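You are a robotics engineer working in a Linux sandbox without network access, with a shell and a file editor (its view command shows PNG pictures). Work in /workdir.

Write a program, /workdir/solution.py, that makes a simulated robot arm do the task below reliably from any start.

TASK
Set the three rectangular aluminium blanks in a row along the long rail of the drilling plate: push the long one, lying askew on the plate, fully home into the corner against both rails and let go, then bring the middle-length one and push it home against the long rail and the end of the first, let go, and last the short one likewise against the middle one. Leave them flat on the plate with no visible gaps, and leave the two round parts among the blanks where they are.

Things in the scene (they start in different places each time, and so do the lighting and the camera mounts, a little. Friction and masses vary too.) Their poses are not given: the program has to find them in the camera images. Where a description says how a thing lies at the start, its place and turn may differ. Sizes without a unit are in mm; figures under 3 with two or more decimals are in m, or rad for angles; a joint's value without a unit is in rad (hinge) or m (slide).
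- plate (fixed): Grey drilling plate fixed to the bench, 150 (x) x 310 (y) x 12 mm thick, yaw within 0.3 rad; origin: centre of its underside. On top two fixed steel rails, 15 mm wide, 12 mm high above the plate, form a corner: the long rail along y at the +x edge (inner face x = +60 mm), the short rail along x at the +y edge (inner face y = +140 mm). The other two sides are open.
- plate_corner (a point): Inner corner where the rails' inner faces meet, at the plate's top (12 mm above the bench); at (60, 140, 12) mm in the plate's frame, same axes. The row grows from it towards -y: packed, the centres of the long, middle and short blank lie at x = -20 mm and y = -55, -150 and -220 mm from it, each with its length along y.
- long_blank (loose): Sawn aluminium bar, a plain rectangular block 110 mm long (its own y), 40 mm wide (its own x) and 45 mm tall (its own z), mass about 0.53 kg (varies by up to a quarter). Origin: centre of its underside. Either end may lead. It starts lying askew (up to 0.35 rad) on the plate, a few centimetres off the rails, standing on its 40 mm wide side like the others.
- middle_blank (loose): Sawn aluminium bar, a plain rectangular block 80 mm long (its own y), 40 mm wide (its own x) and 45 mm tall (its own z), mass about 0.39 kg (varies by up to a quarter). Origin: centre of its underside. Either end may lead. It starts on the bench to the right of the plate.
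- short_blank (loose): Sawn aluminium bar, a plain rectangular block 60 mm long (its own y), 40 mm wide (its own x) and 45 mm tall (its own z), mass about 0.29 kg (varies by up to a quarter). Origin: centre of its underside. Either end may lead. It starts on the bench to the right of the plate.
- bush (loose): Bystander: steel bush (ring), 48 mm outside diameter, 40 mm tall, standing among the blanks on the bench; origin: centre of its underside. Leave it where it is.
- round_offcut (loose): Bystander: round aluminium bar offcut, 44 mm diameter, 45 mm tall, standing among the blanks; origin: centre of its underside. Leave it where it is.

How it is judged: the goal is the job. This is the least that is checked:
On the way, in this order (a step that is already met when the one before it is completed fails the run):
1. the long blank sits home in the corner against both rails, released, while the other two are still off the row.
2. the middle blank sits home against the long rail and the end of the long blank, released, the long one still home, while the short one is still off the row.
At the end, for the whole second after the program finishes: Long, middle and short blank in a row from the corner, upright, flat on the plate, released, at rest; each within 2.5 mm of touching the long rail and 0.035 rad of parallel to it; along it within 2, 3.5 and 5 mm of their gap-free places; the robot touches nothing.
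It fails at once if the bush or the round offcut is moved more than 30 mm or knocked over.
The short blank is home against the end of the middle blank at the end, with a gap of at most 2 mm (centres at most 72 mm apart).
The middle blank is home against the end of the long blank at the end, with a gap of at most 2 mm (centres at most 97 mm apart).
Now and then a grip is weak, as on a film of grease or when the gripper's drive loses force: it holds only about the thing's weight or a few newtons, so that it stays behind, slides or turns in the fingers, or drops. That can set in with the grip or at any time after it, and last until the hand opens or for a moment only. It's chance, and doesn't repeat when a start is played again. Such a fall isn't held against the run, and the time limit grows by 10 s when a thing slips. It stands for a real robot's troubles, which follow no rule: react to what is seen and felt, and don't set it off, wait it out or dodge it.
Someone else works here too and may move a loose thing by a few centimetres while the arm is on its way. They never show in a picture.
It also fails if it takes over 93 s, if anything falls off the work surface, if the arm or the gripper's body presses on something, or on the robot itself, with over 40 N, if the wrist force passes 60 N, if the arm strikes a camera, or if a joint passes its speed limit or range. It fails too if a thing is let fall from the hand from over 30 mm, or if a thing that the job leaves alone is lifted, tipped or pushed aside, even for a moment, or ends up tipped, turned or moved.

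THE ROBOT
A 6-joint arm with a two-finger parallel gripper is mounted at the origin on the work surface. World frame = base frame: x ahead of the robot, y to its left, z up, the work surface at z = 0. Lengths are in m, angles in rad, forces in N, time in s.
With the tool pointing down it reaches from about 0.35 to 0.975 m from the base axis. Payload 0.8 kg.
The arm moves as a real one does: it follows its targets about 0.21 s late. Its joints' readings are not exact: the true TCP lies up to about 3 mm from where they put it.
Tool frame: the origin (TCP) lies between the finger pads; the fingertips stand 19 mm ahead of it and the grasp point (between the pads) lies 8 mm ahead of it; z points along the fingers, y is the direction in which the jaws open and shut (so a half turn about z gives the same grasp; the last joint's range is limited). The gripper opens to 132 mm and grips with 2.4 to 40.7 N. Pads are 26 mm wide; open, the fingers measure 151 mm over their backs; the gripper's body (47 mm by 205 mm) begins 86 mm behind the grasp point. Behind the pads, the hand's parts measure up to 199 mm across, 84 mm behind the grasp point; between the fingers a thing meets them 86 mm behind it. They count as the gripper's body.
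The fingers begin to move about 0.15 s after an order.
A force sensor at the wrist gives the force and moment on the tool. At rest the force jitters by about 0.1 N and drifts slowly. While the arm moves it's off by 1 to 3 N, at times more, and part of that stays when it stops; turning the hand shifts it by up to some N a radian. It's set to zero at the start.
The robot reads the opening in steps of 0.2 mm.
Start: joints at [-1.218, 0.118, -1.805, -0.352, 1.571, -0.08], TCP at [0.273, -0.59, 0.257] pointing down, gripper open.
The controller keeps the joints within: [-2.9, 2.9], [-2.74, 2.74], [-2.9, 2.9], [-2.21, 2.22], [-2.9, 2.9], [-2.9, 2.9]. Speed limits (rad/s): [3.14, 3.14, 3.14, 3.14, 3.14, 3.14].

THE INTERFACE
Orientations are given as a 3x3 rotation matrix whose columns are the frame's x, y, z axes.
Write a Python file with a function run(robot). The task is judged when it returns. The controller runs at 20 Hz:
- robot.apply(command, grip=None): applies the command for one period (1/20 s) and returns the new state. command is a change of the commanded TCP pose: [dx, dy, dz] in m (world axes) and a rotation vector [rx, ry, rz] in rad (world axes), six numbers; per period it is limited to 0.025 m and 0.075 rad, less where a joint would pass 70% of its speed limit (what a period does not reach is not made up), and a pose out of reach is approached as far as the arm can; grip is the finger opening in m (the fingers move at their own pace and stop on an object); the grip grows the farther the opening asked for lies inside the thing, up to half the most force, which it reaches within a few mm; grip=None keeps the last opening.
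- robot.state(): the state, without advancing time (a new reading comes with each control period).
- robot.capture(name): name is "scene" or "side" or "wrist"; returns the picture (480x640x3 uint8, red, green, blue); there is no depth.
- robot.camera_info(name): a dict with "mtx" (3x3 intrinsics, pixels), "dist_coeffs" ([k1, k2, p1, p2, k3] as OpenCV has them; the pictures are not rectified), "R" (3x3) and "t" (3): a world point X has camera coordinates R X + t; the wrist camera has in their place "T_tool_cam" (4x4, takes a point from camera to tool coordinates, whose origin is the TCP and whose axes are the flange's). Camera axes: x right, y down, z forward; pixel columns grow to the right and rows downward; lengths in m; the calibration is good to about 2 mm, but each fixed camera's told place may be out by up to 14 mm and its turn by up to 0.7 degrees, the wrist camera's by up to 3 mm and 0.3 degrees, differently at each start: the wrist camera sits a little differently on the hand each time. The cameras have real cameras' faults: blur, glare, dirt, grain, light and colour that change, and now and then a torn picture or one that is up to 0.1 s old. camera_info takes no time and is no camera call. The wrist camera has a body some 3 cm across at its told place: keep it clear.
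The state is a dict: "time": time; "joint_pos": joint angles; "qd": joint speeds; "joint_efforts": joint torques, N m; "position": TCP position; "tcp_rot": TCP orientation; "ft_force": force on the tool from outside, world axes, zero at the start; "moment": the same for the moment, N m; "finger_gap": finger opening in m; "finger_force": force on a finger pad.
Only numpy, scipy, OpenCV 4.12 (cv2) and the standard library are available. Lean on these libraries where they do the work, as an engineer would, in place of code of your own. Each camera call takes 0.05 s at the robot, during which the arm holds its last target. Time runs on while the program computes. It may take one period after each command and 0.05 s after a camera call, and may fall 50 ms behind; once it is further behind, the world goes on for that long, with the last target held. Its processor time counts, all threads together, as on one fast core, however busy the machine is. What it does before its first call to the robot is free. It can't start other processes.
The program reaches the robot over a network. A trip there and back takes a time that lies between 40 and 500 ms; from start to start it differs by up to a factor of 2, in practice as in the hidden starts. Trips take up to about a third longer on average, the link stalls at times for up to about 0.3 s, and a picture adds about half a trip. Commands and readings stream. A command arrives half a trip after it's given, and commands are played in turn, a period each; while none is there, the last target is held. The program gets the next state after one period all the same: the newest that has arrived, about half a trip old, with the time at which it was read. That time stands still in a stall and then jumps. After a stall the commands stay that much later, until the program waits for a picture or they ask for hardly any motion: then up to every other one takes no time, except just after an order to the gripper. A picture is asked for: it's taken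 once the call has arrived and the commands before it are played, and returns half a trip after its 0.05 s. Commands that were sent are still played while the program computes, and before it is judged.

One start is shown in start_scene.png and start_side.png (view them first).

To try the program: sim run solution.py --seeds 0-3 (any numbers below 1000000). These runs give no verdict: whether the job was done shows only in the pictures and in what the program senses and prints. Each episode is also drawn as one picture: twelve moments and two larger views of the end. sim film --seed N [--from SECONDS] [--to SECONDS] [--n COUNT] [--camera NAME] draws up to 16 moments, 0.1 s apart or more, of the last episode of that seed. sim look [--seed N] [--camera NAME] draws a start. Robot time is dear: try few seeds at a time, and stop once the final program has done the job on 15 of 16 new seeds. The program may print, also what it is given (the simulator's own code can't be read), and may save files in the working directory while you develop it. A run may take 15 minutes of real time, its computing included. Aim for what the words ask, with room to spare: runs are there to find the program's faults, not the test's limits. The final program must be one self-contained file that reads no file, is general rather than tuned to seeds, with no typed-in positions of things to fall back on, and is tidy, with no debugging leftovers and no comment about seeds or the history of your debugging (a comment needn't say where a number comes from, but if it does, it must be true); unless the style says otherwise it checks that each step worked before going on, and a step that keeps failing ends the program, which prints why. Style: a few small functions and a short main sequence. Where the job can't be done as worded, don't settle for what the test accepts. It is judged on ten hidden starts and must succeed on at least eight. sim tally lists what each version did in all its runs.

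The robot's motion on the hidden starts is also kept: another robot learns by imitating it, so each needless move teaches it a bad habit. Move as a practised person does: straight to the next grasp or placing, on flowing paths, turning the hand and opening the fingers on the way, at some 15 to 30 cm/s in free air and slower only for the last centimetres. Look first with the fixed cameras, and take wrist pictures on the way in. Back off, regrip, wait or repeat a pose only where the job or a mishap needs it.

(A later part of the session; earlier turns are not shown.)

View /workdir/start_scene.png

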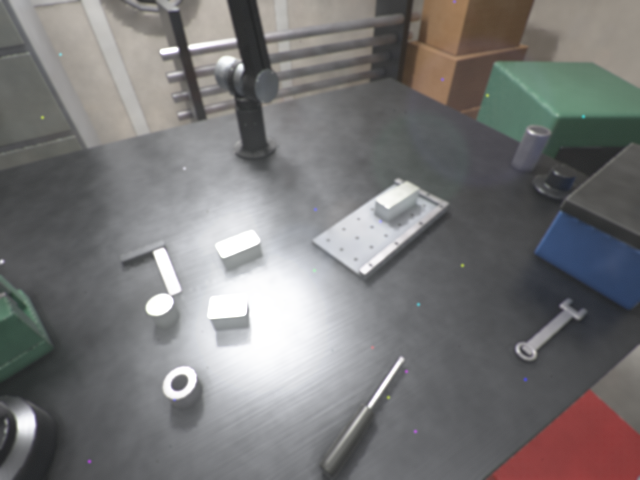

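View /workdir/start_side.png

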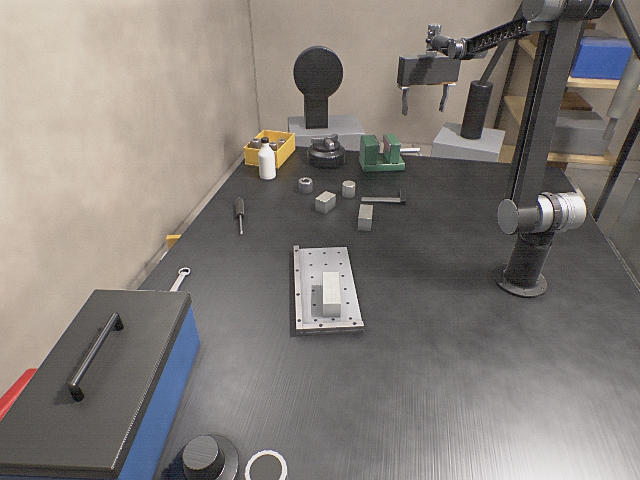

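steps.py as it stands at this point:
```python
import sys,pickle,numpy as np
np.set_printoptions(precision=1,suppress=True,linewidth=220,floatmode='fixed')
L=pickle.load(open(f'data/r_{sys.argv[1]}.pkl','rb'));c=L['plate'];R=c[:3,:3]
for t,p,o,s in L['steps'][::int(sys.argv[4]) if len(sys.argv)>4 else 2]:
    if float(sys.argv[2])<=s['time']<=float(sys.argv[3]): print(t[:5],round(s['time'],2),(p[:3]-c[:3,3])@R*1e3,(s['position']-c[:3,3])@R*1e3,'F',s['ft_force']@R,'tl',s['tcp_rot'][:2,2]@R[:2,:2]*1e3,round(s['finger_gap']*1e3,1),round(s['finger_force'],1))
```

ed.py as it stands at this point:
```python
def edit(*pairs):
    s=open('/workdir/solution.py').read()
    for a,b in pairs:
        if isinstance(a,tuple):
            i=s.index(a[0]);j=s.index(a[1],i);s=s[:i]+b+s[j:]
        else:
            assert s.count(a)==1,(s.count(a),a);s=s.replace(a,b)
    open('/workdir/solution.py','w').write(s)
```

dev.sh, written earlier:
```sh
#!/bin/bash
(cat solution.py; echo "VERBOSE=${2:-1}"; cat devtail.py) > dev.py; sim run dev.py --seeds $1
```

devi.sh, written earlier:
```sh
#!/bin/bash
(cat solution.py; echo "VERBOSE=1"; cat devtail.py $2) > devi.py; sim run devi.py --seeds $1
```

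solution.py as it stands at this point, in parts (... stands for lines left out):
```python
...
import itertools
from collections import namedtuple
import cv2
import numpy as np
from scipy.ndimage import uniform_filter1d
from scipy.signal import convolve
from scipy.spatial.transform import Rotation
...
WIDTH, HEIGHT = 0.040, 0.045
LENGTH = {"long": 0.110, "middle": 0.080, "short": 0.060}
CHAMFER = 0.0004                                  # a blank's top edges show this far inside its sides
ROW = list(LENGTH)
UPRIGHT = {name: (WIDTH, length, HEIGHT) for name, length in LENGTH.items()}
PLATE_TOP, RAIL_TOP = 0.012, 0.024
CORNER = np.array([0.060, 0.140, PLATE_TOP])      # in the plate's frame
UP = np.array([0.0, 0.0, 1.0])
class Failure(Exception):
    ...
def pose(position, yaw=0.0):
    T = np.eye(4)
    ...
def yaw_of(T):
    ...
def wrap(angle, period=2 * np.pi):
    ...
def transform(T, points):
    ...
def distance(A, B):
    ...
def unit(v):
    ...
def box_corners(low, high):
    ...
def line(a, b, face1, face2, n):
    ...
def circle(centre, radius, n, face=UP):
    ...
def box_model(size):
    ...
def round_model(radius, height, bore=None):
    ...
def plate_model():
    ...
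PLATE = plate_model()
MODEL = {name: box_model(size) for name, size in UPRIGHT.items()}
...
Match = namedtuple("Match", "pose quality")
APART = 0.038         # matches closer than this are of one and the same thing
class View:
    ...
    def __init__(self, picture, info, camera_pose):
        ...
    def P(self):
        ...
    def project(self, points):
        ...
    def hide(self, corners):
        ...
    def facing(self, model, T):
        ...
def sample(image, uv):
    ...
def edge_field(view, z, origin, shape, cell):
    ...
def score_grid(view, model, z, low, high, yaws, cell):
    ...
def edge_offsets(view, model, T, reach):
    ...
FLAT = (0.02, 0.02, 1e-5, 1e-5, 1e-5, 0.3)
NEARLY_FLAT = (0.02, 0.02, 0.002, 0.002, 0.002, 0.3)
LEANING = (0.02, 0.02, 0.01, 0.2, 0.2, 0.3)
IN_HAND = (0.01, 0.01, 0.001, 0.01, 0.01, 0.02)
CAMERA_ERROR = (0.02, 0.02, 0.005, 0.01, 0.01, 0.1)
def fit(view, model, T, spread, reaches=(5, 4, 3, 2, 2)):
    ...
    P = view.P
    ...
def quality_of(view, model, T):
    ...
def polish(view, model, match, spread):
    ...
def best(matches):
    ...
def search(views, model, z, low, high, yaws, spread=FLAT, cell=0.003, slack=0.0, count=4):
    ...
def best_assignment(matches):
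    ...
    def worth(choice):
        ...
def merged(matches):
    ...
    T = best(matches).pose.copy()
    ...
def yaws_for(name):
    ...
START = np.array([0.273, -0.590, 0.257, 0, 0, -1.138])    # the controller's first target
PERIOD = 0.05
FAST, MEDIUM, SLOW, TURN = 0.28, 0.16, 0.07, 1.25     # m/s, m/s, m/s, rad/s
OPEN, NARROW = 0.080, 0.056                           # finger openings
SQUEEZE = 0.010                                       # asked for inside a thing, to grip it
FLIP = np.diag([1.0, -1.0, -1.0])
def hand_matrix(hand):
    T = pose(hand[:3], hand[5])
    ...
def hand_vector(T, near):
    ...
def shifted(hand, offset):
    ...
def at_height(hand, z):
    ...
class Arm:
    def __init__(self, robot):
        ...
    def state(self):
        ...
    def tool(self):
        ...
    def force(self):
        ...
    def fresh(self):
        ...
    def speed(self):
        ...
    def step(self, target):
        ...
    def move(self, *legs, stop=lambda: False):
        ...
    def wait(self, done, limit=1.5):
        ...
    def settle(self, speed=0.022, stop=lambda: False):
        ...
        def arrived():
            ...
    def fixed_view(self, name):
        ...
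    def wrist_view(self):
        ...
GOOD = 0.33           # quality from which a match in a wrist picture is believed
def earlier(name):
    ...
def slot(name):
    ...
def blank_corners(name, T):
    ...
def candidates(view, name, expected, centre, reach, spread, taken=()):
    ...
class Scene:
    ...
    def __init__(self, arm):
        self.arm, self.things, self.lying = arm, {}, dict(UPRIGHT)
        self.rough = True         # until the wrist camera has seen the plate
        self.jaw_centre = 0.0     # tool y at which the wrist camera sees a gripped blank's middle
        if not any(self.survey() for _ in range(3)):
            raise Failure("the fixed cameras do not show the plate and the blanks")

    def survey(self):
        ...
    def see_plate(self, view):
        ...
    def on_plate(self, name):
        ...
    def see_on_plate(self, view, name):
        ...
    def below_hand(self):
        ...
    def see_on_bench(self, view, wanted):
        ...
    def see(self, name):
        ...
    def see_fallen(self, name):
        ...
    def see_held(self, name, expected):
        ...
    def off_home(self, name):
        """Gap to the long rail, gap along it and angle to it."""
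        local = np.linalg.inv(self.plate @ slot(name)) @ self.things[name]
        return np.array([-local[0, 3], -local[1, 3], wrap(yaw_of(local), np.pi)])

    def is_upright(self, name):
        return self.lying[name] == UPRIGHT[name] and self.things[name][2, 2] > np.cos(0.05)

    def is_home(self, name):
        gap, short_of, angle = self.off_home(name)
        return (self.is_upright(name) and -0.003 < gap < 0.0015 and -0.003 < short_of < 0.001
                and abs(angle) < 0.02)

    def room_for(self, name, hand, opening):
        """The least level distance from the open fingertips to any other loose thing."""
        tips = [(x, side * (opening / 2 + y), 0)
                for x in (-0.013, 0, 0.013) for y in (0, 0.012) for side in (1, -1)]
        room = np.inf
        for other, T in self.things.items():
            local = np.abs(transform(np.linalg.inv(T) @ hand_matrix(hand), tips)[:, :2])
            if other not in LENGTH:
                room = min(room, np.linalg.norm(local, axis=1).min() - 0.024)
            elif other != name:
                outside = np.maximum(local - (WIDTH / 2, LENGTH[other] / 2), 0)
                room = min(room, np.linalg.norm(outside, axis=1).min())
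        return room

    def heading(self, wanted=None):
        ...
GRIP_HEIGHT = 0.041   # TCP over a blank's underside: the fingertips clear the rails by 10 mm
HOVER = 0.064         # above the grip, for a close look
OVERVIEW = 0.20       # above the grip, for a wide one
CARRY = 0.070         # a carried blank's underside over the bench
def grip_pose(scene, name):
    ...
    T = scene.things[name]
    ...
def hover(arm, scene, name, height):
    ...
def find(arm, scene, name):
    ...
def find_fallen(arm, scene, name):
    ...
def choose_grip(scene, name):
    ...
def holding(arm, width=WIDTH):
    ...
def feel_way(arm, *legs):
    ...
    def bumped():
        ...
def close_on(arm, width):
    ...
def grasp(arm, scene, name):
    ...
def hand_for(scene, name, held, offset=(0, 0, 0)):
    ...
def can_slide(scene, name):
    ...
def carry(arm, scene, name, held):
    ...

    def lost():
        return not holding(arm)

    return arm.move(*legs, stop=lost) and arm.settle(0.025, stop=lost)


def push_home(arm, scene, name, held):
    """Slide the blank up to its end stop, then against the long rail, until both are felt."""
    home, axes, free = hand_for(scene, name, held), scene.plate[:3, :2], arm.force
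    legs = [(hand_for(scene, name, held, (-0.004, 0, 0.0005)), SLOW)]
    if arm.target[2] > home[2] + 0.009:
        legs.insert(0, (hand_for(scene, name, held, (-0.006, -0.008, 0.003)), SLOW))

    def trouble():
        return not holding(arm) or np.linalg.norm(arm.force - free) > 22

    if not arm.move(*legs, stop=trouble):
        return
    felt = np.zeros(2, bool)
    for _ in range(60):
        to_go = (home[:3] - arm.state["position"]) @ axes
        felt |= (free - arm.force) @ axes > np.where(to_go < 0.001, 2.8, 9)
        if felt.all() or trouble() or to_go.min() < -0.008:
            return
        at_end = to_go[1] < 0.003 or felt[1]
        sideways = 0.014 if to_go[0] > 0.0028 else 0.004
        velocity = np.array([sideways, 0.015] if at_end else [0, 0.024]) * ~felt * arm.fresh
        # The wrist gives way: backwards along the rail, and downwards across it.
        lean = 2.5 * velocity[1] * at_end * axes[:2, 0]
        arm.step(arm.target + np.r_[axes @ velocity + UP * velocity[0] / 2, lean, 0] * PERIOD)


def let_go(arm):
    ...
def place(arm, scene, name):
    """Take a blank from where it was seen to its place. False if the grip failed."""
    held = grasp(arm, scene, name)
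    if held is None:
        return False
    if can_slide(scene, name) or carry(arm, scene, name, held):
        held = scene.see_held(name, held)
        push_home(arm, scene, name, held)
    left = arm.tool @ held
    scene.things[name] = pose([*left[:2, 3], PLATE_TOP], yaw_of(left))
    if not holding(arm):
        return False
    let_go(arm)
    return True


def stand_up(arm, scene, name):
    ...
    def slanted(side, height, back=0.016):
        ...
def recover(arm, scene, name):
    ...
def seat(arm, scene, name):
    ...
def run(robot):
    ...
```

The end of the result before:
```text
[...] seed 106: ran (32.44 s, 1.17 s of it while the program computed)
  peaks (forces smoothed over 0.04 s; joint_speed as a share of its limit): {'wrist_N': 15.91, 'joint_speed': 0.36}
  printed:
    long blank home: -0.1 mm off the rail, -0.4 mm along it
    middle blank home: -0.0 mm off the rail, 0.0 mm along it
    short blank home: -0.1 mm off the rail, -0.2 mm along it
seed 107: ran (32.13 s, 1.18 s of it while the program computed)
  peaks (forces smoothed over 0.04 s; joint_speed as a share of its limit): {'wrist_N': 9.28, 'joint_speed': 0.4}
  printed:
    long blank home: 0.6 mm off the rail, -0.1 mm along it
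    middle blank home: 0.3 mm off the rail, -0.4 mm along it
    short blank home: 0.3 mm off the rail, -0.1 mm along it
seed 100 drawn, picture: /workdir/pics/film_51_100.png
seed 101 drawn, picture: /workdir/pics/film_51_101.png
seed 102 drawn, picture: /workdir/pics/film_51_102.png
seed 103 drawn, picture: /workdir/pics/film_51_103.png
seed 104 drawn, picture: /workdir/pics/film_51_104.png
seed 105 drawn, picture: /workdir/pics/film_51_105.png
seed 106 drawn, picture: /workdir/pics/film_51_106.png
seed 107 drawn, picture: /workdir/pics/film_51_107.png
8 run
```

```bash
cd /workdir; ./dev.sh 104
```

View /workdir/pics/film_51_104.png

```text
seed 104: ran (31.66 s, 1.34 s of it while the program computed)
  peaks (forces smoothed over 0.04 s; joint_speed as a share of its limit): {'wrist_N': 16.49, 'joint_speed': 0.36}
  printed:
    long blank home: -0.4 mm off the rail, 0.3 mm along it
    middle blank home: -0.1 mm off the rail, 0.5 mm along it
    short blank home: -0.1 mm off the rail, 0.7 mm along it
    data/r_240010.pkl
      0.0-  0.6 survey [] -> True 
      4.4-  4.7 see ['long'] -> True xyz [549.8 176.5  14.2] R2 [-0.     0.004  1.   ] off [ 50.9  27.5 -59. ]
      0.6-  4.7 find ['long'] -> None 
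      4.7-  6.4 grasp ['long'] -> xyz [ 0.7  0.  41.5] R2 [ 0.  0. -1.] 
      6.4-  6.6 see_held ['long'] -> xyz [-0.3 -1.2 41.5] R2 [ 0.001 -0.    -1.   ] 
      6.6-  8.5 push_home ['long'] -> None 
      8.5- 10.1 let_go [] -> None 
     10.1- 10.3 see ['long'] -> True xyz [605.  192.3  14.6] R2 [-0.006  0.004  1.   ] off [-0.4  0.3  1.4]
     12.4- 12.7 see ['middle'] -> True xyz [ 497.7 -182.8    0.9] R2 [ 0. -0.  1.] off [ 19.5 294.9 178.1]
     10.3- 12.7 find ['middle'] -> None 
     12.7- 14.4 grasp ['middle'] -> xyz [ 0.4 -1.2 41.9] R2 [ 0.  0. -1.] 
     14.4- 16.8 carry ['middle'] -> True 
     16.8- 17.1 see_held ['middle'] -> xyz [-1.6 -1.4 42. ] R2 [ 0.002 -0.001 -1.   ] 
     17.1- 18.5 push_home ['middle'] -> None 
     18.5- 19.8 let_go [] -> None 
     19.8- 20.0 see ['middle'] -> True xyz [583.3  99.1  15.3] R2 [-0.008  0.003  1.   ] off [-0.1  0.5 -4.2]
     22.3- 22.6 see ['short'] -> True xyz [ 502.4 -297.8    1.6] R2 [ 0. -0.  1.] off [-10.8 335.4 275.2]
     20.0- 22.6 find ['short'] -> None 
     22.6- 24.2 grasp ['short'] -> xyz [ 0.  -1.4 41.7] R2 [ 0.  0. -1.] 
     24.2- 26.8 carry ['short'] -> True 
     26.8- 27.0 see_held ['short'] -> xyz [-0.6 -1.4 41.9] R2 [ 0.002 -0.001 -1.   ] 
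     27.0- 28.7 push_home ['short'] -> None 
     28.7- 30.1 let_go [] -> None 
     30.1- 30.3 see ['short'] -> True xyz [567.3  30.2  15.3] R2 [-0.004  0.001  1.   ] off [-0.1  0.7 -3.8]
seed 104 drawn, picture: /workdir/pics/film_52_104.png
1 run
```

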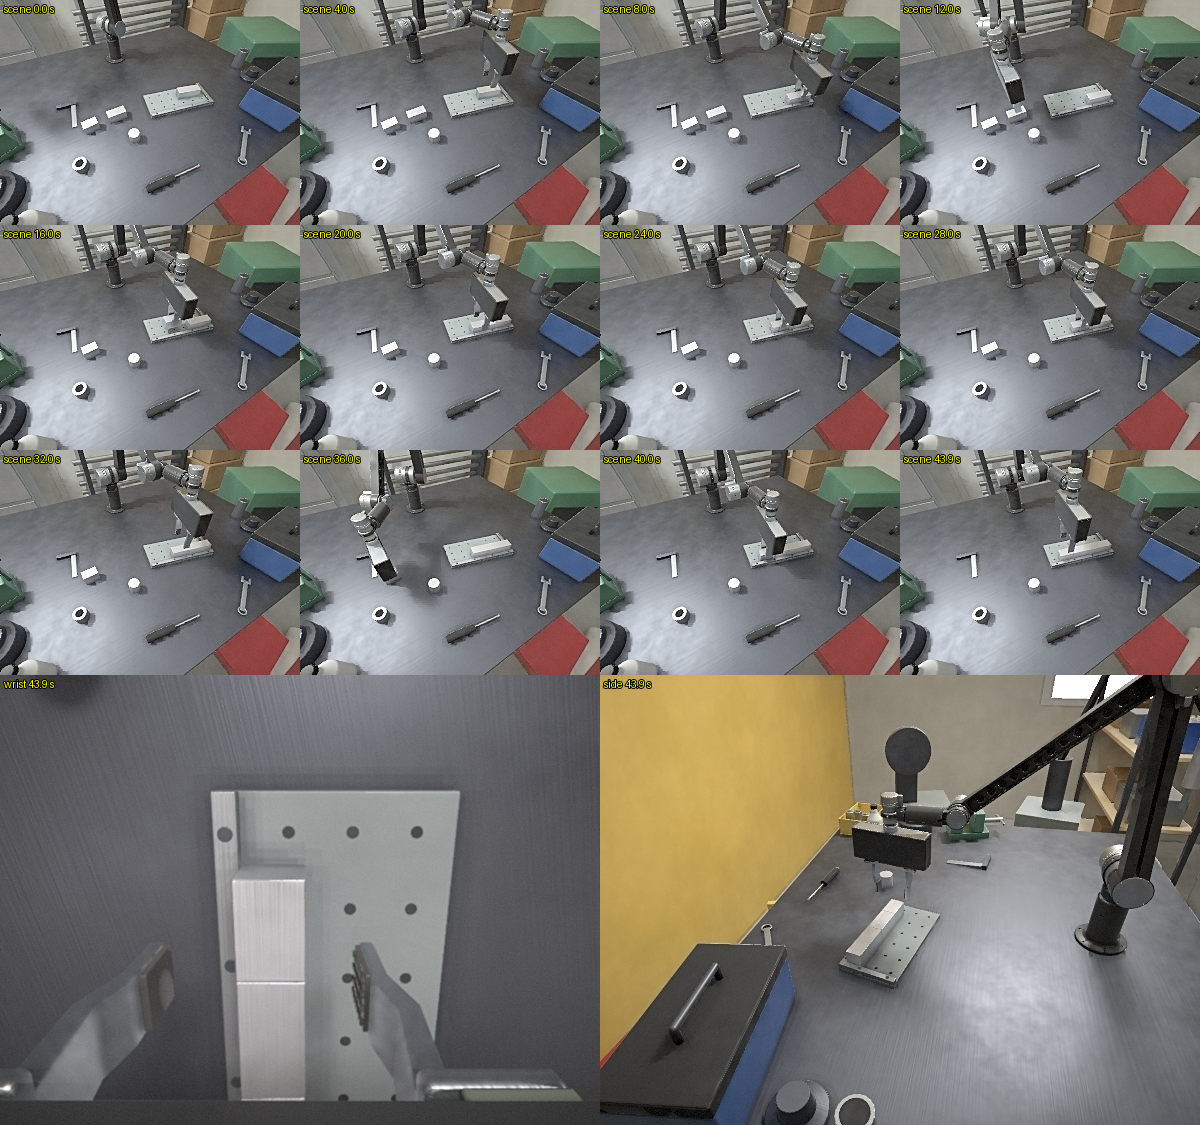

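```bash
cd /workdir; python3 - <<'E'
import pickle,numpy as np,cv2,viz,solution as S
L=pickle.load(open('data/r_240010.pkl','rb'));ims=[]
class Fake:
    def __init__(s,p): s.p=p
    def state(s): return s.p[2]
    def capture(s,n): return s.p[1]
    def camera_info(s,n): return L['info'][n]
for i,n in((4,'long'),(7,'middle'),(10,'short')):
    P=max([(q,T) for k,nm,T,q,*_ in L['fits'] if k==i and nm=='plate'],key=lambda x:x[0])[1]
    c=sorted([(q,np.linalg.inv(P@S.slot(n))@T,T) for k,nm,T,q,*_ in L['fits'] if k==i and nm==n],key=lambda x:-x[0])
    print(n,[(round(float(q),2),(-T[:2,3]*1e3).round(1).tolist()) for q,T,_ in c[:8]])
    v=S.Arm(Fake(L['pics'][i])).wrist_view();v.camera_pose=np.eye(4)
    ims.append(viz.draw(v,[(S.MODEL[n],c[0][2],(0,0,255))],4)[560:1600,860:1460])
cv2.imwrite('m0.png',np.hstack(ims))
E
python3 steps.py 240010 17.8 19.2
```

View /workdir/m0.png

```text
long [(0.59, [-0.4, 0.3]), (0.58, [-0.3, 0.3]), (0.58, [-0.3, 0.3]), (0.58, [-0.3, 0.3]), (0.48, [-0.4, -1.2]), (0.34, [-0.3, 3.4]), (0.32, [-0.3, 4.7]), (0.31, [-0.4, -5.0])]
middle [(0.59, [-0.1, 0.5]), (0.58, [0.0, 0.5]), (0.58, [0.0, 0.5]), (0.42, [-0.2, -1.5]), (0.28, [-0.3, -7.9]), (0.27, [-0.1, 5.9]), (0.26, [-0.0, 7.5]), (0.25, [-0.3, 3.8])]
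short [(0.61, [-0.0, 0.7]), (0.6, [-0.1, 0.7]), (0.59, [-0.1, 0.7]), (0.55, [-0.0, -0.1]), (0.48, [-0.0, -0.5]), (0.44, [-0.2, -2.2]), (0.38, [14.1, 55.8]), (0.38, [1.9, 55.8])]
push_ 17.88 [35.1 -9.6 53.5] [ 34.1 -15.2  55.7] F [ 0.0 -0.3 -4.6] tl [-0.1 -0.4] 40.0 20.3
push_ 17.98 [35.8 -7.7 53.9] [ 34.5 -12.4  54.9] F [-0.3 -0.2 -4.0] tl [-0.5  2.8] 40.0 20.3
push_ 18.07 [37.2 -6.2 54.6] [ 34.6 -10.8  54.4] F [ 0.0 -1.1 -4.5] tl [-0.6  2.2] 40.0 20.3
push_ 18.18 [38.6 -4.7 55.3] [ 35.4 -10.7  54.2] F [-0.8 -0.9 -5.0] tl [ 1.4 -4.5] 40.0 20.3
push_ 18.28 [40.0 -3.2 56.0] [ 37.2 -10.7  54.5] F [-0.6 -1.3 -4.8] tl [ 1.9 -2.1] 40.0 20.3
push_ 18.38 [40.4 -1.7 56.2] [ 38.7 -10.6  55.0] F [-1.5 -2.9 -3.3] tl [ 4.2 -5.7] 40.0 20.3
push_ 18.48 [40.8 -0.9 56.4] [ 38.8 -10.6  54.4] F [-2.8 -4.9 -3.3] tl [ 1.8 -6.8] 40.0 20.3
let_g 18.57 [39.4 -7.7 55.0] [ 38.9 -10.6  53.8] F [-3.8 -6.5 -3.1] tl [-0.2 -7.8] 40.0 20.3
let_g 18.68 [39.0 -9.7 54.6] [ 38.9 -10.6  53.6] F [-3.8 -6.3 -2.9] tl [-0.9 -8.1] 40.0 20.3
let_g 18.77 [39.0 -9.7 54.6] [ 38.9 -10.6  53.6] F [-3.5 -5.8 -3.2] tl [-0.8 -8.5] 40.0 20.3
let_g 18.88 [39.0 -9.7 54.9] [ 38.9 -10.6  53.5] F [-3.6 -5.0 -3.5] tl [-0.7 -9.3] 40.0 20.3
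let_g 18.98 [39.0 -9.8 59.1] [42.3  0.4 59.7] F [1.4 2.7 0.8] tl [ 9.1 29.7] 48.2 0.0
let_g 19.08 [39.0 -9.9 70.8] [38.7  3.8 58.2] F [-2.5  1.4 -2.0] tl [ 2.3 21.8] 68.9 0.0
let_g 19.18 [ 39.1 -10.2  86.5] [40.7 -3.0 60.3] F [-0.1  0.6  0.7] tl [ 6.9 -0.9] 78.6 0.0
```

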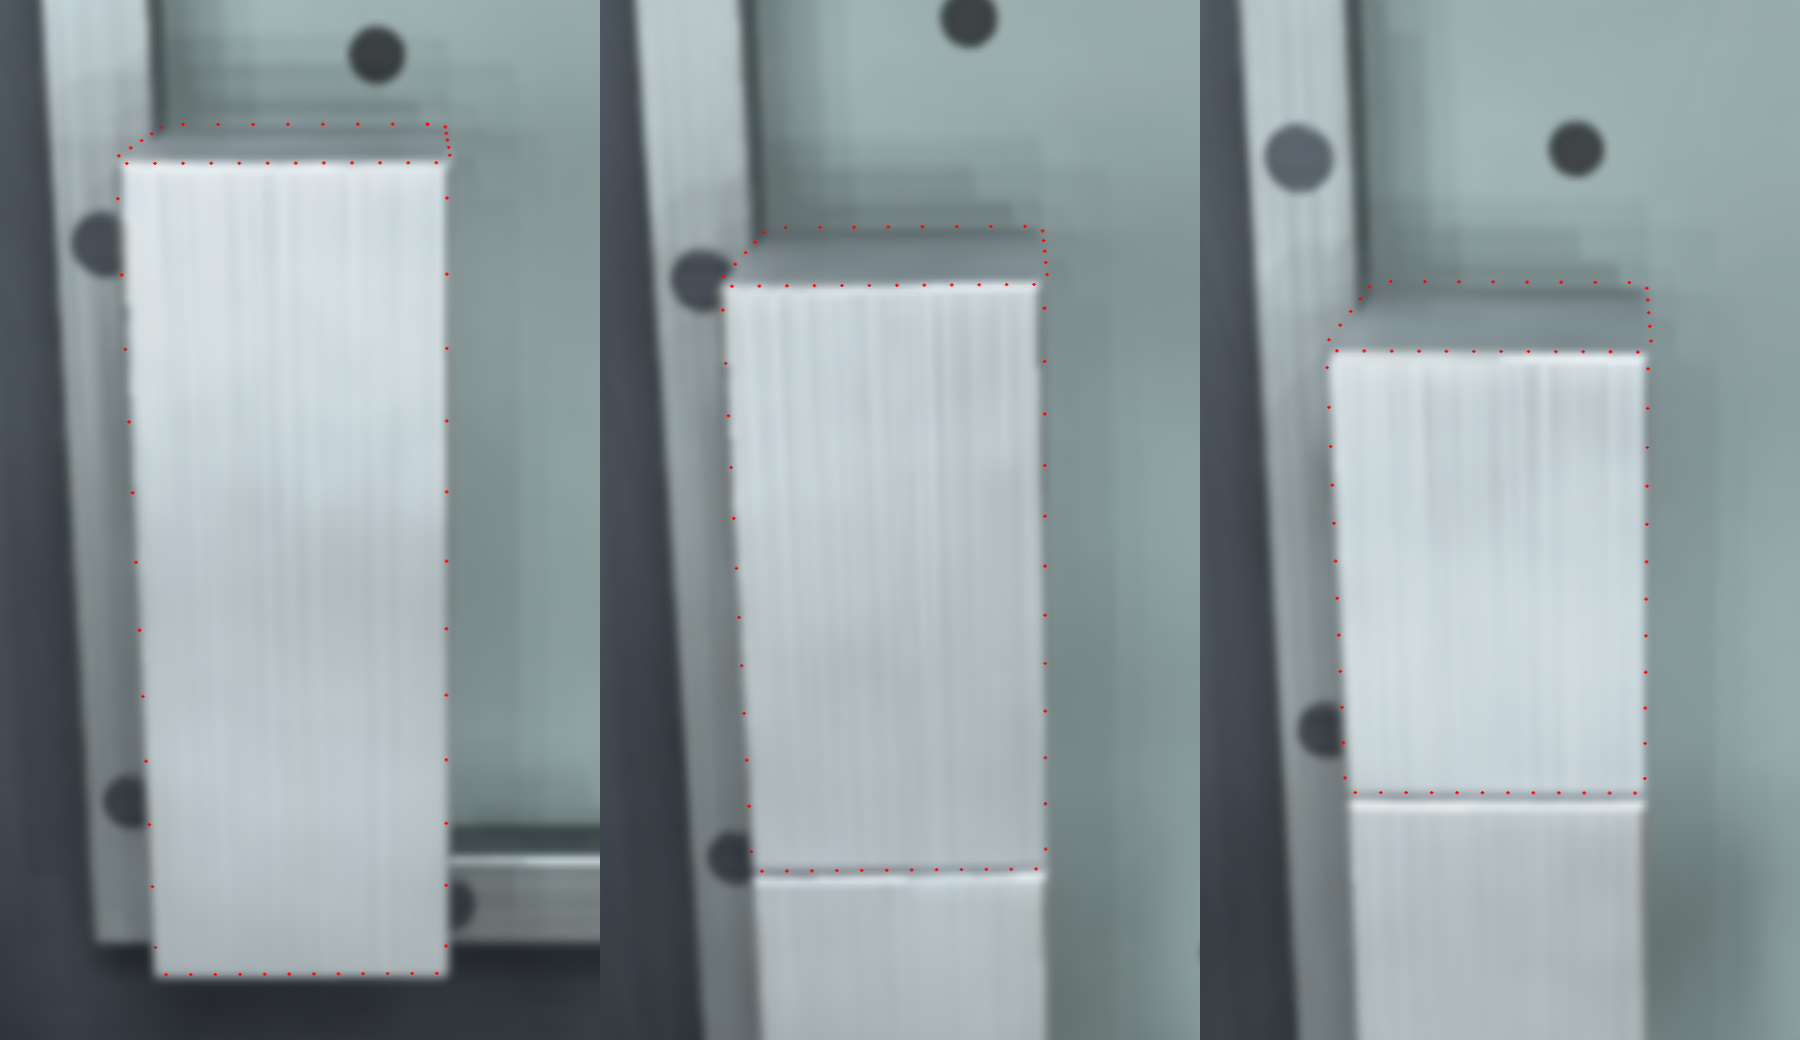

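```bash
cd /workdir; python3 - <<'E'
from ed import edit
edit(
("        self.jaw_centre = 0.0 ","        self.felt_home = {}       # per blank: whether its last push met both stops where expected\n        self.jaw_centre = 0.0 "),
(("    def is_home","    def room_for"),'''    def is_home(self, name):
        """Glints on the chamfers blur the reading by half a millimetre, so touch counts too."""
        gap, short_of, angle = self.off_home(name)
        allowed = 0.0015 if self.felt_home.get(name) else 0.001
        return (self.is_upright(name) and -0.003 < gap < 0.0015 and -0.003 < short_of < allowed
                and abs(angle) < 0.02)

'''),
("    if not arm.move(*legs, stop=trouble):\n        return\n","    if not arm.move(*legs, stop=trouble):\n        return False\n"),
("to_go.min() < -0.008:\n            return\n","to_go.min() < -0.008:\n            break\n"),
("lean, 0] * PERIOD)\n","lean, 0] * PERIOD)\n    return felt.all() and np.abs(to_go).max() < 0.003\n"),
("        push_home(arm, scene, name, held)\n","        scene.felt_home[name] = push_home(arm, scene, name, held)\n"),
("    held = grasp(arm, scene, name)\n","    scene.felt_home[name] = False\n    held = grasp(arm, scene, name)\n"),
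("(-0.004, 0, 0.0005)","(-0.004, 0, 0)"))
E
./devi.sh 30-31 inj_drop.py | grep -vE "find \[|let_go"
```

```text
seed 30: ran (44.86 s, 1.97 s of it while the program computed)
  peaks (forces smoothed over 0.04 s; joint_speed as a share of its limit): {'wrist_N': 12.5, 'joint_speed': 0.4}
  printed:
    long blank home: 0.0 mm off the rail, -1.6 mm along it
    lost the middle blank, looking for it again
    middle blank home: -0.3 mm off the rail, 0.3 mm along it
    lost the short blank, looking for it again
    short blank home: 0.0 mm off the rail, 0.2 mm along it
    data/r_267142.pkl
      0.0-  0.8 survey [] -> True 
      4.4-  4.6 see ['long'] -> True xyz [642.7 108.9  12.4] R2 [-0.006  0.006  1.   ] off [ 37.9  38.1 -46.6]
      4.6-  6.3 grasp ['long'] -> xyz [ 0.6  0.  41.5] R2 [ 0.  0. -1.] 
      6.3-  6.5 see_held ['long'] -> xyz [-1.  -0.2 41.7] R2 [ 0.003  0.    -1.   ] 
      6.5-  8.7 push_home ['long'] -> True 
      9.9- 10.1 see ['long'] -> True xyz [671.9 156.6  12.5] R2 [-0.004 -0.002  1.   ] off [ 0.  -1.6  5.4]
     12.5- 12.8 see ['middle'] -> True xyz [ 594.1 -310.7    0.6] R2 [ 0. -0.  1.] off [156.4 350.6 217.9]
     12.8- 14.5 grasp ['middle'] -> xyz [-0.  -0.2 41.7] R2 [ 0.  0. -1.] 
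     14.5- 15.9 carry ['middle'] -> False 
     16.8- 17.2 see_fallen ['middle'] -> True (0.04, 0.08, 0.045)xyz [ 707.8 -135.1    1.7] R2 [-0.031 -0.019  0.999] off [ 14.4 197.  660.6]
     18.5- 18.9 see_fallen ['middle'] -> True (0.04, 0.08, 0.045)xyz [ 7.067e+02 -1.326e+02  3.000e-01] R2 [-0. -0.  1.] off [ 15.1 194.3 662.5]
     15.9- 18.9 find_fallen ['middle'] -> None 
     15.9- 18.9 recover ['middle'] -> None 
     18.9- 20.8 grasp ['middle'] -> xyz [-0.6 -0.2 41.7] R2 [ 0.  0. -1.] 
     20.8- 23.0 carry ['middle'] -> True 
     23.0- 23.2 see_held ['middle'] -> xyz [-0.1 -0.6 41.7] R2 [ 0.002 -0.    -1.   ] 
     23.2- 26.0 push_home ['middle'] -> True 
     27.4- 27.7 see ['middle'] -> True xyz [689.6  61.6  12.8] R2 [-0.009 -0.001  1.   ] off [-0.3  0.3 -0.9]
     30.0- 30.2 see ['short'] -> True xyz [ 496.9 -362.2    0.7] R2 [-0. -0.  1.] off [ 263.2  314.2 -389.9]
     30.2- 31.9 grasp ['short'] -> xyz [-0.3 -0.6 41.7] R2 [ 0.  0. -1.] 
     31.9- 33.1 carry ['short'] -> False 
     34.1- 34.4 see_fallen ['short'] -> True (0.04, 0.06, 0.045)xyz [ 541.8 -246.9    1.3] R2 [-0. -0.  1.] off [ 198.9  208.5 -692.9]
     33.1- 34.4 find_fallen ['short'] -> None 
     33.1- 34.4 recover ['short'] -> None 
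     34.4- 36.3 grasp ['short'] -> xyz [-0.  -0.6 41.7] R2 [ 0.  0. -1.] 
     36.3- 38.6 carry ['short'] -> True 
     38.6- 38.8 see_held ['short'] -> xyz [-0.7 -0.6 42.2] R2 [-0.001 -0.    -1.   ] 
     38.8- 41.5 push_home ['short'] -> True 
     43.2- 43.5 see ['short'] -> True xyz [701.7  -8.3  12.4] R2 [-0.005  0.     1.   ] off [0.  0.2 0.3]
seed 31: ran (51.23 s, 2.18 s of it while the program computed)
  peaks (forces smoothed over 0.04 s; joint_speed as a share of its limit): {'wrist_N': 8.96, 'joint_speed': 0.48}; upsets: ['middle_blank was moved 18 mm at 2.0 s']
  printed:
    long blank home: 0.0 mm off the rail, -0.1 mm along it
    lost the middle blank, looking for it again
    middle blank home: -0.0 mm off the rail, -0.7 mm along it
    lost the short blank, looking for it again
    short blank home: -0.2 mm off the rail, -0.1 mm along it
    data/r_224748.pkl
      0.0-  0.5 survey [] -> True 
      3.8-  4.0 see ['long'] -> True xyz [604.8  34.2  13.8] R2 [ 0.003 -0.003  1.   ] off [  43.2   48.6 -224.3]
      4.0-  5.7 grasp ['long'] -> xyz [-0.5  0.  42. ] R2 [ 0.  0. -1.] 
      5.7-  5.9 see_held ['long'] -> xyz [-0.2  2.2 42.1] R2 [ 0.  0. -1.] 
      5.9-  8.3 push_home ['long'] -> True 
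      9.8- 10.1 see ['long'] -> True xyz [648.6  81.6  14.6] R2 [-0.006  0.001  1.   ] off [ 0.  -0.1  0.3]
     12.2- 12.6 see ['middle'] -> True xyz [ 456.7 -180.4    1.3] R2 [ 0. -0.  1.] off [185.5 171.5 960.5]
     12.6- 14.2 grasp ['middle'] -> xyz [ 0.2  2.2 41.7] R2 [ 0.  0. -1.] 
     14.2- 15.6 carry ['middle'] -> False 
     16.8- 17.2 see_fallen ['middle'] -> True (0.045, 0.08, 0.04)xyz [536.2 -85.   13. ] R2 [ 0. -0.  1.] off [108.3  74.3 313.2]
     15.6- 17.2 find_fallen ['middle'] -> None 
     15.6- 17.2 recover ['middle'] -> None 
     17.2- 26.6 stand_up ['middle'] -> None 
     28.7- 29.1 see_fallen ['middle'] -> True (0.04, 0.08, 0.045)xyz [535.4 -86.8  12.2] R2 [ 0.006 -0.001  1.   ] off [109.2  74.7 309.1]
     26.6- 29.1 find_fallen ['middle'] -> None 
     29.1- 30.9 grasp ['middle'] -> xyz [ 0.9  2.2 41.8] R2 [ 0.  0. -1.] 
     30.9- 31.2 see_held ['middle'] -> xyz [ 0.9  2.4 41.7] R2 [-0.003  0.001 -1.   ] 
     31.2- 34.9 push_home ['middle'] -> True 
     36.1- 36.4 see ['middle'] -> True xyz [647.3 -12.5  16.9] R2 [-0.007 -0.002  1.   ] off [-0.  -0.7 -6.4]
     38.3- 38.5 see ['short'] -> True xyz [ 492.9 -357.3    1.9] R2 [-0. -0.  1.] off [ 146.2  277.8 -531.2]
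     38.5- 40.1 grasp ['short'] -> xyz [-0.6  2.4 41.6] R2 [ 0.  0. -1.] 
     40.1- 41.9 carry ['short'] -> False 
     43.3- 44.0 see_fallen ['short'] -> True (0.04, 0.06, 0.045)xyz [ 607.8 -105.3   13. ] R2 [0.003 0.014 1.   ] off [35.6 17.7 38.4]
     42.4- 44.0 find_fallen ['short'] -> None 
     41.9- 44.0 recover ['short'] -> None 
     44.0- 45.8 grasp ['short'] -> xyz [ 1.1  2.4 41.9] R2 [ 0.  0. -1.] 
     45.8- 46.0 see_held ['short'] -> xyz [-4.4  2.  41.9] R2 [ 0.     0.001 -1.   ] 
     46.0- 48.4 push_home ['short'] -> True 
     49.6- 49.9 see ['short'] -> True xyz [645.8 -82.1  14.9] R2 [-0.005 -0.004  1.   ] off [-0.2 -0.1 -1.9]
seed 30 drawn, picture: /workdir/pics/film_54_30.png
seed 31 drawn, picture: /workdir/pics/film_54_31.png
2 run
```

```bash
cd /workdir; python3 steps.py 267142 23.7 26.9 3; python3 steps.py 267142 40 42.6 3
```

```text
push_ 23.82 [34.3 -8.2 53.3] [ 31.2 -20.4  61.4] F [-0.2 -0.2 -3.6] tl [-1.6 -3.5] 40.0 20.3
push_ 23.96 [34.7 -6.7 52.7] [ 31.9 -18.8  56.5] F [ 0.0 -0.0 -4.0] tl [-1.4 -1.7] 40.0 20.3
push_ 24.12 [34.7 -3.1 52.7] [ 32.6 -15.0  53.9] F [-0.8 -0.1 -4.2] tl [-1.9 -7.9] 40.0 20.3
push_ 24.27 [34.7  0.5 52.7] [33.8 -9.6 54.0] F [-0.2 -0.9 -3.2] tl [ -0.3 -11.3] 40.0 20.3
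push_ 24.42 [36.8  2.8 53.8] [33.9 -9.6 54.2] F [-0.8 -3.5 -1.6] tl [ -1.1 -21.4] 40.0 20.3
push_ 24.57 [38.9  5.0 54.8] [34.1 -9.5 54.3] F [-1.5 -5.4 -0.5] tl [ -1.3 -25.7] 40.0 20.3
push_ 24.72 [41.0  7.3 55.9] [34.2 -9.5 54.3] F [-2.1 -6.7  1.1] tl [ -2.8 -27.6] 40.0 20.3
push_ 24.87 [43.1  9.5 56.9] [35.0 -9.5 54.3] F [-1.8 -7.3 -0.1] tl [ -5.9 -28.3] 40.0 20.3
push_ 25.02 [45.2 11.8 58.0] [36.0 -9.4 54.4] F [-1.9 -8.2 -0.6] tl [ -8.9 -28.8] 40.0 20.3
push_ 25.17 [45.8 14.0 58.3] [37.2 -9.4 54.5] F [-1.8 -9.4 -1.6] tl [-11.8 -29.3] 40.0 20.3
push_ 25.32 [46.4 14.0 58.6] [37.9 -9.3 54.6] F [-2.0 -9.3 -1.6] tl [-13.9 -29.6] 40.0 20.3
push_ 25.47 [47.0 14.0 58.9] [38.3 -9.3 54.6] F [-2.0 -9.5 -1.9] tl [-15.1 -29.2] 40.0 20.3
push_ 25.62 [47.6 14.0 59.2] [38.7 -9.3 54.6] F [-1.7 -9.6 -2.1] tl [-15.9 -28.7] 40.0 20.3
push_ 25.77 [48.2 14.0 59.5] [39.1 -9.3 54.6] F [ -2.0 -10.0  -2.5] tl [-16.6 -28.5] 40.0 20.3
push_ 25.92 [48.8 14.0 59.8] [39.3 -9.3 54.6] F [-3.2 -9.4 -1.6] tl [-17.9 -28.5] 40.0 20.3
let_g 26.07 [42.2 -2.2 56.2] [39.3 -9.2 54.6] F [-4.2 -9.4 -1.1] tl [-19.3 -28.5] 40.0 20.3
let_g 26.21 [40.2 -7.1 55.1] [39.3 -9.3 54.6] F [-3.6 -8.3 -1.3] tl [-19.5 -29.9] 40.0 20.3
let_g 26.36 [40.2 -7.1 55.1] [39.3 -9.3 54.7] F [-3.2 -6.0 -0.8] tl [-19.6 -31.5] 40.0 20.3
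let_g 26.52 [40.2 -7.1 55.4] [39.4 -9.4 54.7] F [-2.8 -4.6 -1.1] tl [-19.7 -33.8] 40.0 20.3
let_g 26.67 [40.1 -7.5 64.6] [43.9  6.9 57.4] F [0.5 0.7 0.6] tl [-5.4  5.8] 60.6 0.0
let_g 26.82 [39.9 -8.2 86.8] [40.0 -0.4 56.0] F [-0.3 -1.1 -0.1] tl [-20.1 -24.7] 78.8 0.0
push_ 40.03 [ 35.8 -65.9  53.4] [ 35.9 -80.9  55.5] F [-0.7 -2.3 -2.6] tl [ -0.4 -14.3] 40.0 20.3
push_ 40.18 [ 37.9 -63.7  54.4] [ 36.0 -80.8  55.7] F [-0.9 -4.9 -2.4] tl [ -1.4 -21.8] 40.0 20.3
push_ 40.33 [ 40.0 -61.4  55.4] [ 36.1 -80.8  55.9] F [-1.1 -6.6 -2.0] tl [ -1.8 -30.1] 40.0 20.3
push_ 40.48 [ 42.1 -59.1  56.5] [ 36.1 -80.8  56.1] F [-0.7 -7.9 -1.4] tl [ -2.8 -36.0] 40.0 20.3
push_ 40.63 [ 44.2 -56.9  57.5] [ 36.1 -80.8  56.2] F [-0.3 -8.4 -1.9] tl [ -4.1 -39.2] 40.0 20.3
push_ 40.78 [ 46.3 -55.4  58.6] [ 36.0 -80.7  56.2] F [ 0.8 -9.8 -2.0] tl [ -7.2 -40.3] 40.0 20.3
push_ 40.93 [ 48.4 -55.4  59.6] [ 36.0 -80.7  56.3] F [ -0.9 -10.0  -2.6] tl [-12.2 -41.1] 40.0 20.3
push_ 41.08 [ 50.5 -55.4  60.7] [ 36.4 -80.7  56.3] F [ -1.6 -10.4  -2.6] tl [-16.9 -41.5] 40.0 20.3
push_ 41.23 [ 52.2 -55.4  61.5] [ 37.6 -80.7  56.5] F [ -1.9 -10.5  -3.1] tl [-19.1 -41.0] 40.0 20.3
push_ 41.38 [ 52.8 -55.4  61.8] [ 39.5 -80.7  57.2] F [ -1.2 -10.1  -2.6] tl [-19.8 -40.5] 40.0 20.3
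let_g 41.53 [ 47.1 -66.8  59.8] [ 39.7 -80.7  57.1] F [ -5.2 -10.2  -1.0] tl [-25.1 -40.8] 40.0 20.3
let_g 41.68 [ 40.9 -78.4  57.6] [ 39.8 -80.7  57.0] F [ -6.8 -10.0   0.1] tl [-28.3 -41.0] 40.0 20.3
let_g 41.83 [ 40.9 -78.4  57.6] [ 39.9 -80.7  57.0] F [-7.3 -9.7  0.1] tl [-29.5 -40.9] 40.0 20.3
let_g 41.98 [ 40.9 -78.4  57.6] [ 39.9 -80.7  56.9] F [-6.3 -6.4  0.1] tl [-29.5 -40.6] 40.0 20.3
let_g 42.13 [ 40.9 -78.4  57.6] [ 39.8 -80.8  56.8] F [-4.6 -4.9 -0.9] tl [-29.6 -42.9] 40.0 20.3
let_g 42.28 [ 40.9 -78.4  59.2] [ 39.9 -80.7  56.8] F [-3.2 -6.6 -1.6] tl [-28.5 -43.9] 40.2 0.9
let_g 42.43 [ 40.7 -79.0  73.8] [ 46.3 -65.5  59.4] F [ 0.2  1.0 -0.2] tl [-8.3 -6.8] 63.8 0.0
let_g 42.58 [ 40.3 -79.8  97.3] [ 42.8 -67.7  60.2] F [ 2.0  0.8 -1.4] tl [-20.1 -21.7] 79.1 0.0
```

```bash
cd /workdir; python3 - <<'E'
from ed import edit
edit(("        felt |= (free - arm.force) @ axes > np.where(to_go < 0.001, 2.8, 9)\n",
"        # Short of the expected place, it takes more force to tell a stop from friction.\n        felt |= (free - arm.force) @ axes > np.interp(to_go, (0.001, 0.003, 0.005), (2.8, 4.5, 9))\n"))
E
md5sum solution.py; sim run solution.py --seeds 200-207 | grep -v drawn
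```

```text
a0b8260f1bfacfedb1c6e049a28a0da4  solution.py
seed 200: ran (31.05 s, 1.12 s of it while the program computed)
  peaks (forces smoothed over 0.04 s; joint_speed as a share of its limit): {'wrist_N': 17.0, 'joint_speed': 0.3}
  printed:
    long blank home: -0.2 mm off the rail, -0.2 mm along it
    middle blank home: -0.1 mm off the rail, 0.1 mm along it
    short blank home: 0.1 mm off the rail, -0.0 mm along it
seed 201: ran (30.43 s, 1.28 s of it while the program computed)
  peaks (forces smoothed over 0.04 s; joint_speed as a share of its limit): {'wrist_N': 10.27, 'joint_speed': 0.53}
  printed:
    long blank home: -0.2 mm off the rail, 0.1 mm along it
    middle blank home: -0.3 mm off the rail, 0.0 mm along it
    short blank home: -0.2 mm off the rail, -0.1 mm along it
seed 202: ran (30.62 s, 1.23 s of it while the program computed)
  peaks (forces smoothed over 0.04 s; joint_speed as a share of its limit): {'wrist_N': 7.87, 'joint_speed': 0.47}
  printed:
    long blank home: 0.3 mm off the rail, -0.5 mm along it
    middle blank home: -0.1 mm off the rail, -0.2 mm along it
    short blank home: 0.1 mm off the rail, -0.7 mm along it
seed 203: ran (31.07 s, 1.19 s of it while the program computed)
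  peaks (forces smoothed over 0.04 s; joint_speed as a share of its limit): {'wrist_N': 12.01, 'joint_speed': 0.33}; upsets: ['middle_blank was moved 23 mm at 2.4 s']
  printed:
    long blank home: 0.3 mm off the rail, -0.2 mm along it
    middle blank home: -0.0 mm off the rail, 0.1 mm along it
    short blank home: 0.1 mm off the rail, -0.0 mm along it
seed 204: ran (31.77 s, 1.37 s of it while the program computed)
  peaks (forces smoothed over 0.04 s; joint_speed as a share of its limit): {'wrist_N': 9.43, 'joint_speed': 0.41}
  printed:
    long blank home: -0.1 mm off the rail, -0.0 mm along it
    middle blank home: -0.3 mm off the rail, -0.9 mm along it
    short blank home: 0.1 mm off the rail, -0.7 mm along it
seed 205: ran (32.37 s, 1.21 s of it while the program computed)
  peaks (forces smoothed over 0.04 s; joint_speed as a share of its limit): {'wrist_N': 11.12, 'joint_speed': 0.36}; upsets: ['middle_blank was moved 21 mm at 2.3 s']
  printed:
    long blank home: -0.2 mm off the rail, 0.2 mm along it
    middle blank home: -0.2 mm off the rail, 0.4 mm along it
    short blank home: -0.2 mm off the rail, 0.2 mm along it
seed 206: ran (29.9 s, 1.24 s of it while the program computed)
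  peaks (forces smoothed over 0.04 s; joint_speed as a share of its limit): {'wrist_N': 9.1, 'joint_speed': 0.39}; upsets: ['middle_blank was moved 22 mm at 11.2 s']
  printed:
    long blank home: 0.2 mm off the rail, -0.4 mm along it
    middle blank home: 0.0 mm off the rail, -0.0 mm along it
    short blank home: 0.1 mm off the rail, -0.0 mm along it
seed 207: ran (30.64 s, 1.24 s of it while the program computed)
  peaks (forces smoothed over 0.04 s; joint_speed as a share of its limit): {'wrist_N': 8.05, 'joint_speed': 0.34}; upsets: ['middle_blank was moved 16 mm at 1.6 s']
  printed:
    long blank home: -0.0 mm off the rail, 0.0 mm along it
    middle blank home: -0.2 mm off the rail, -0.2 mm along it
    short blank home: 0.1 mm off the rail, -0.3 mm along it
8 run
```

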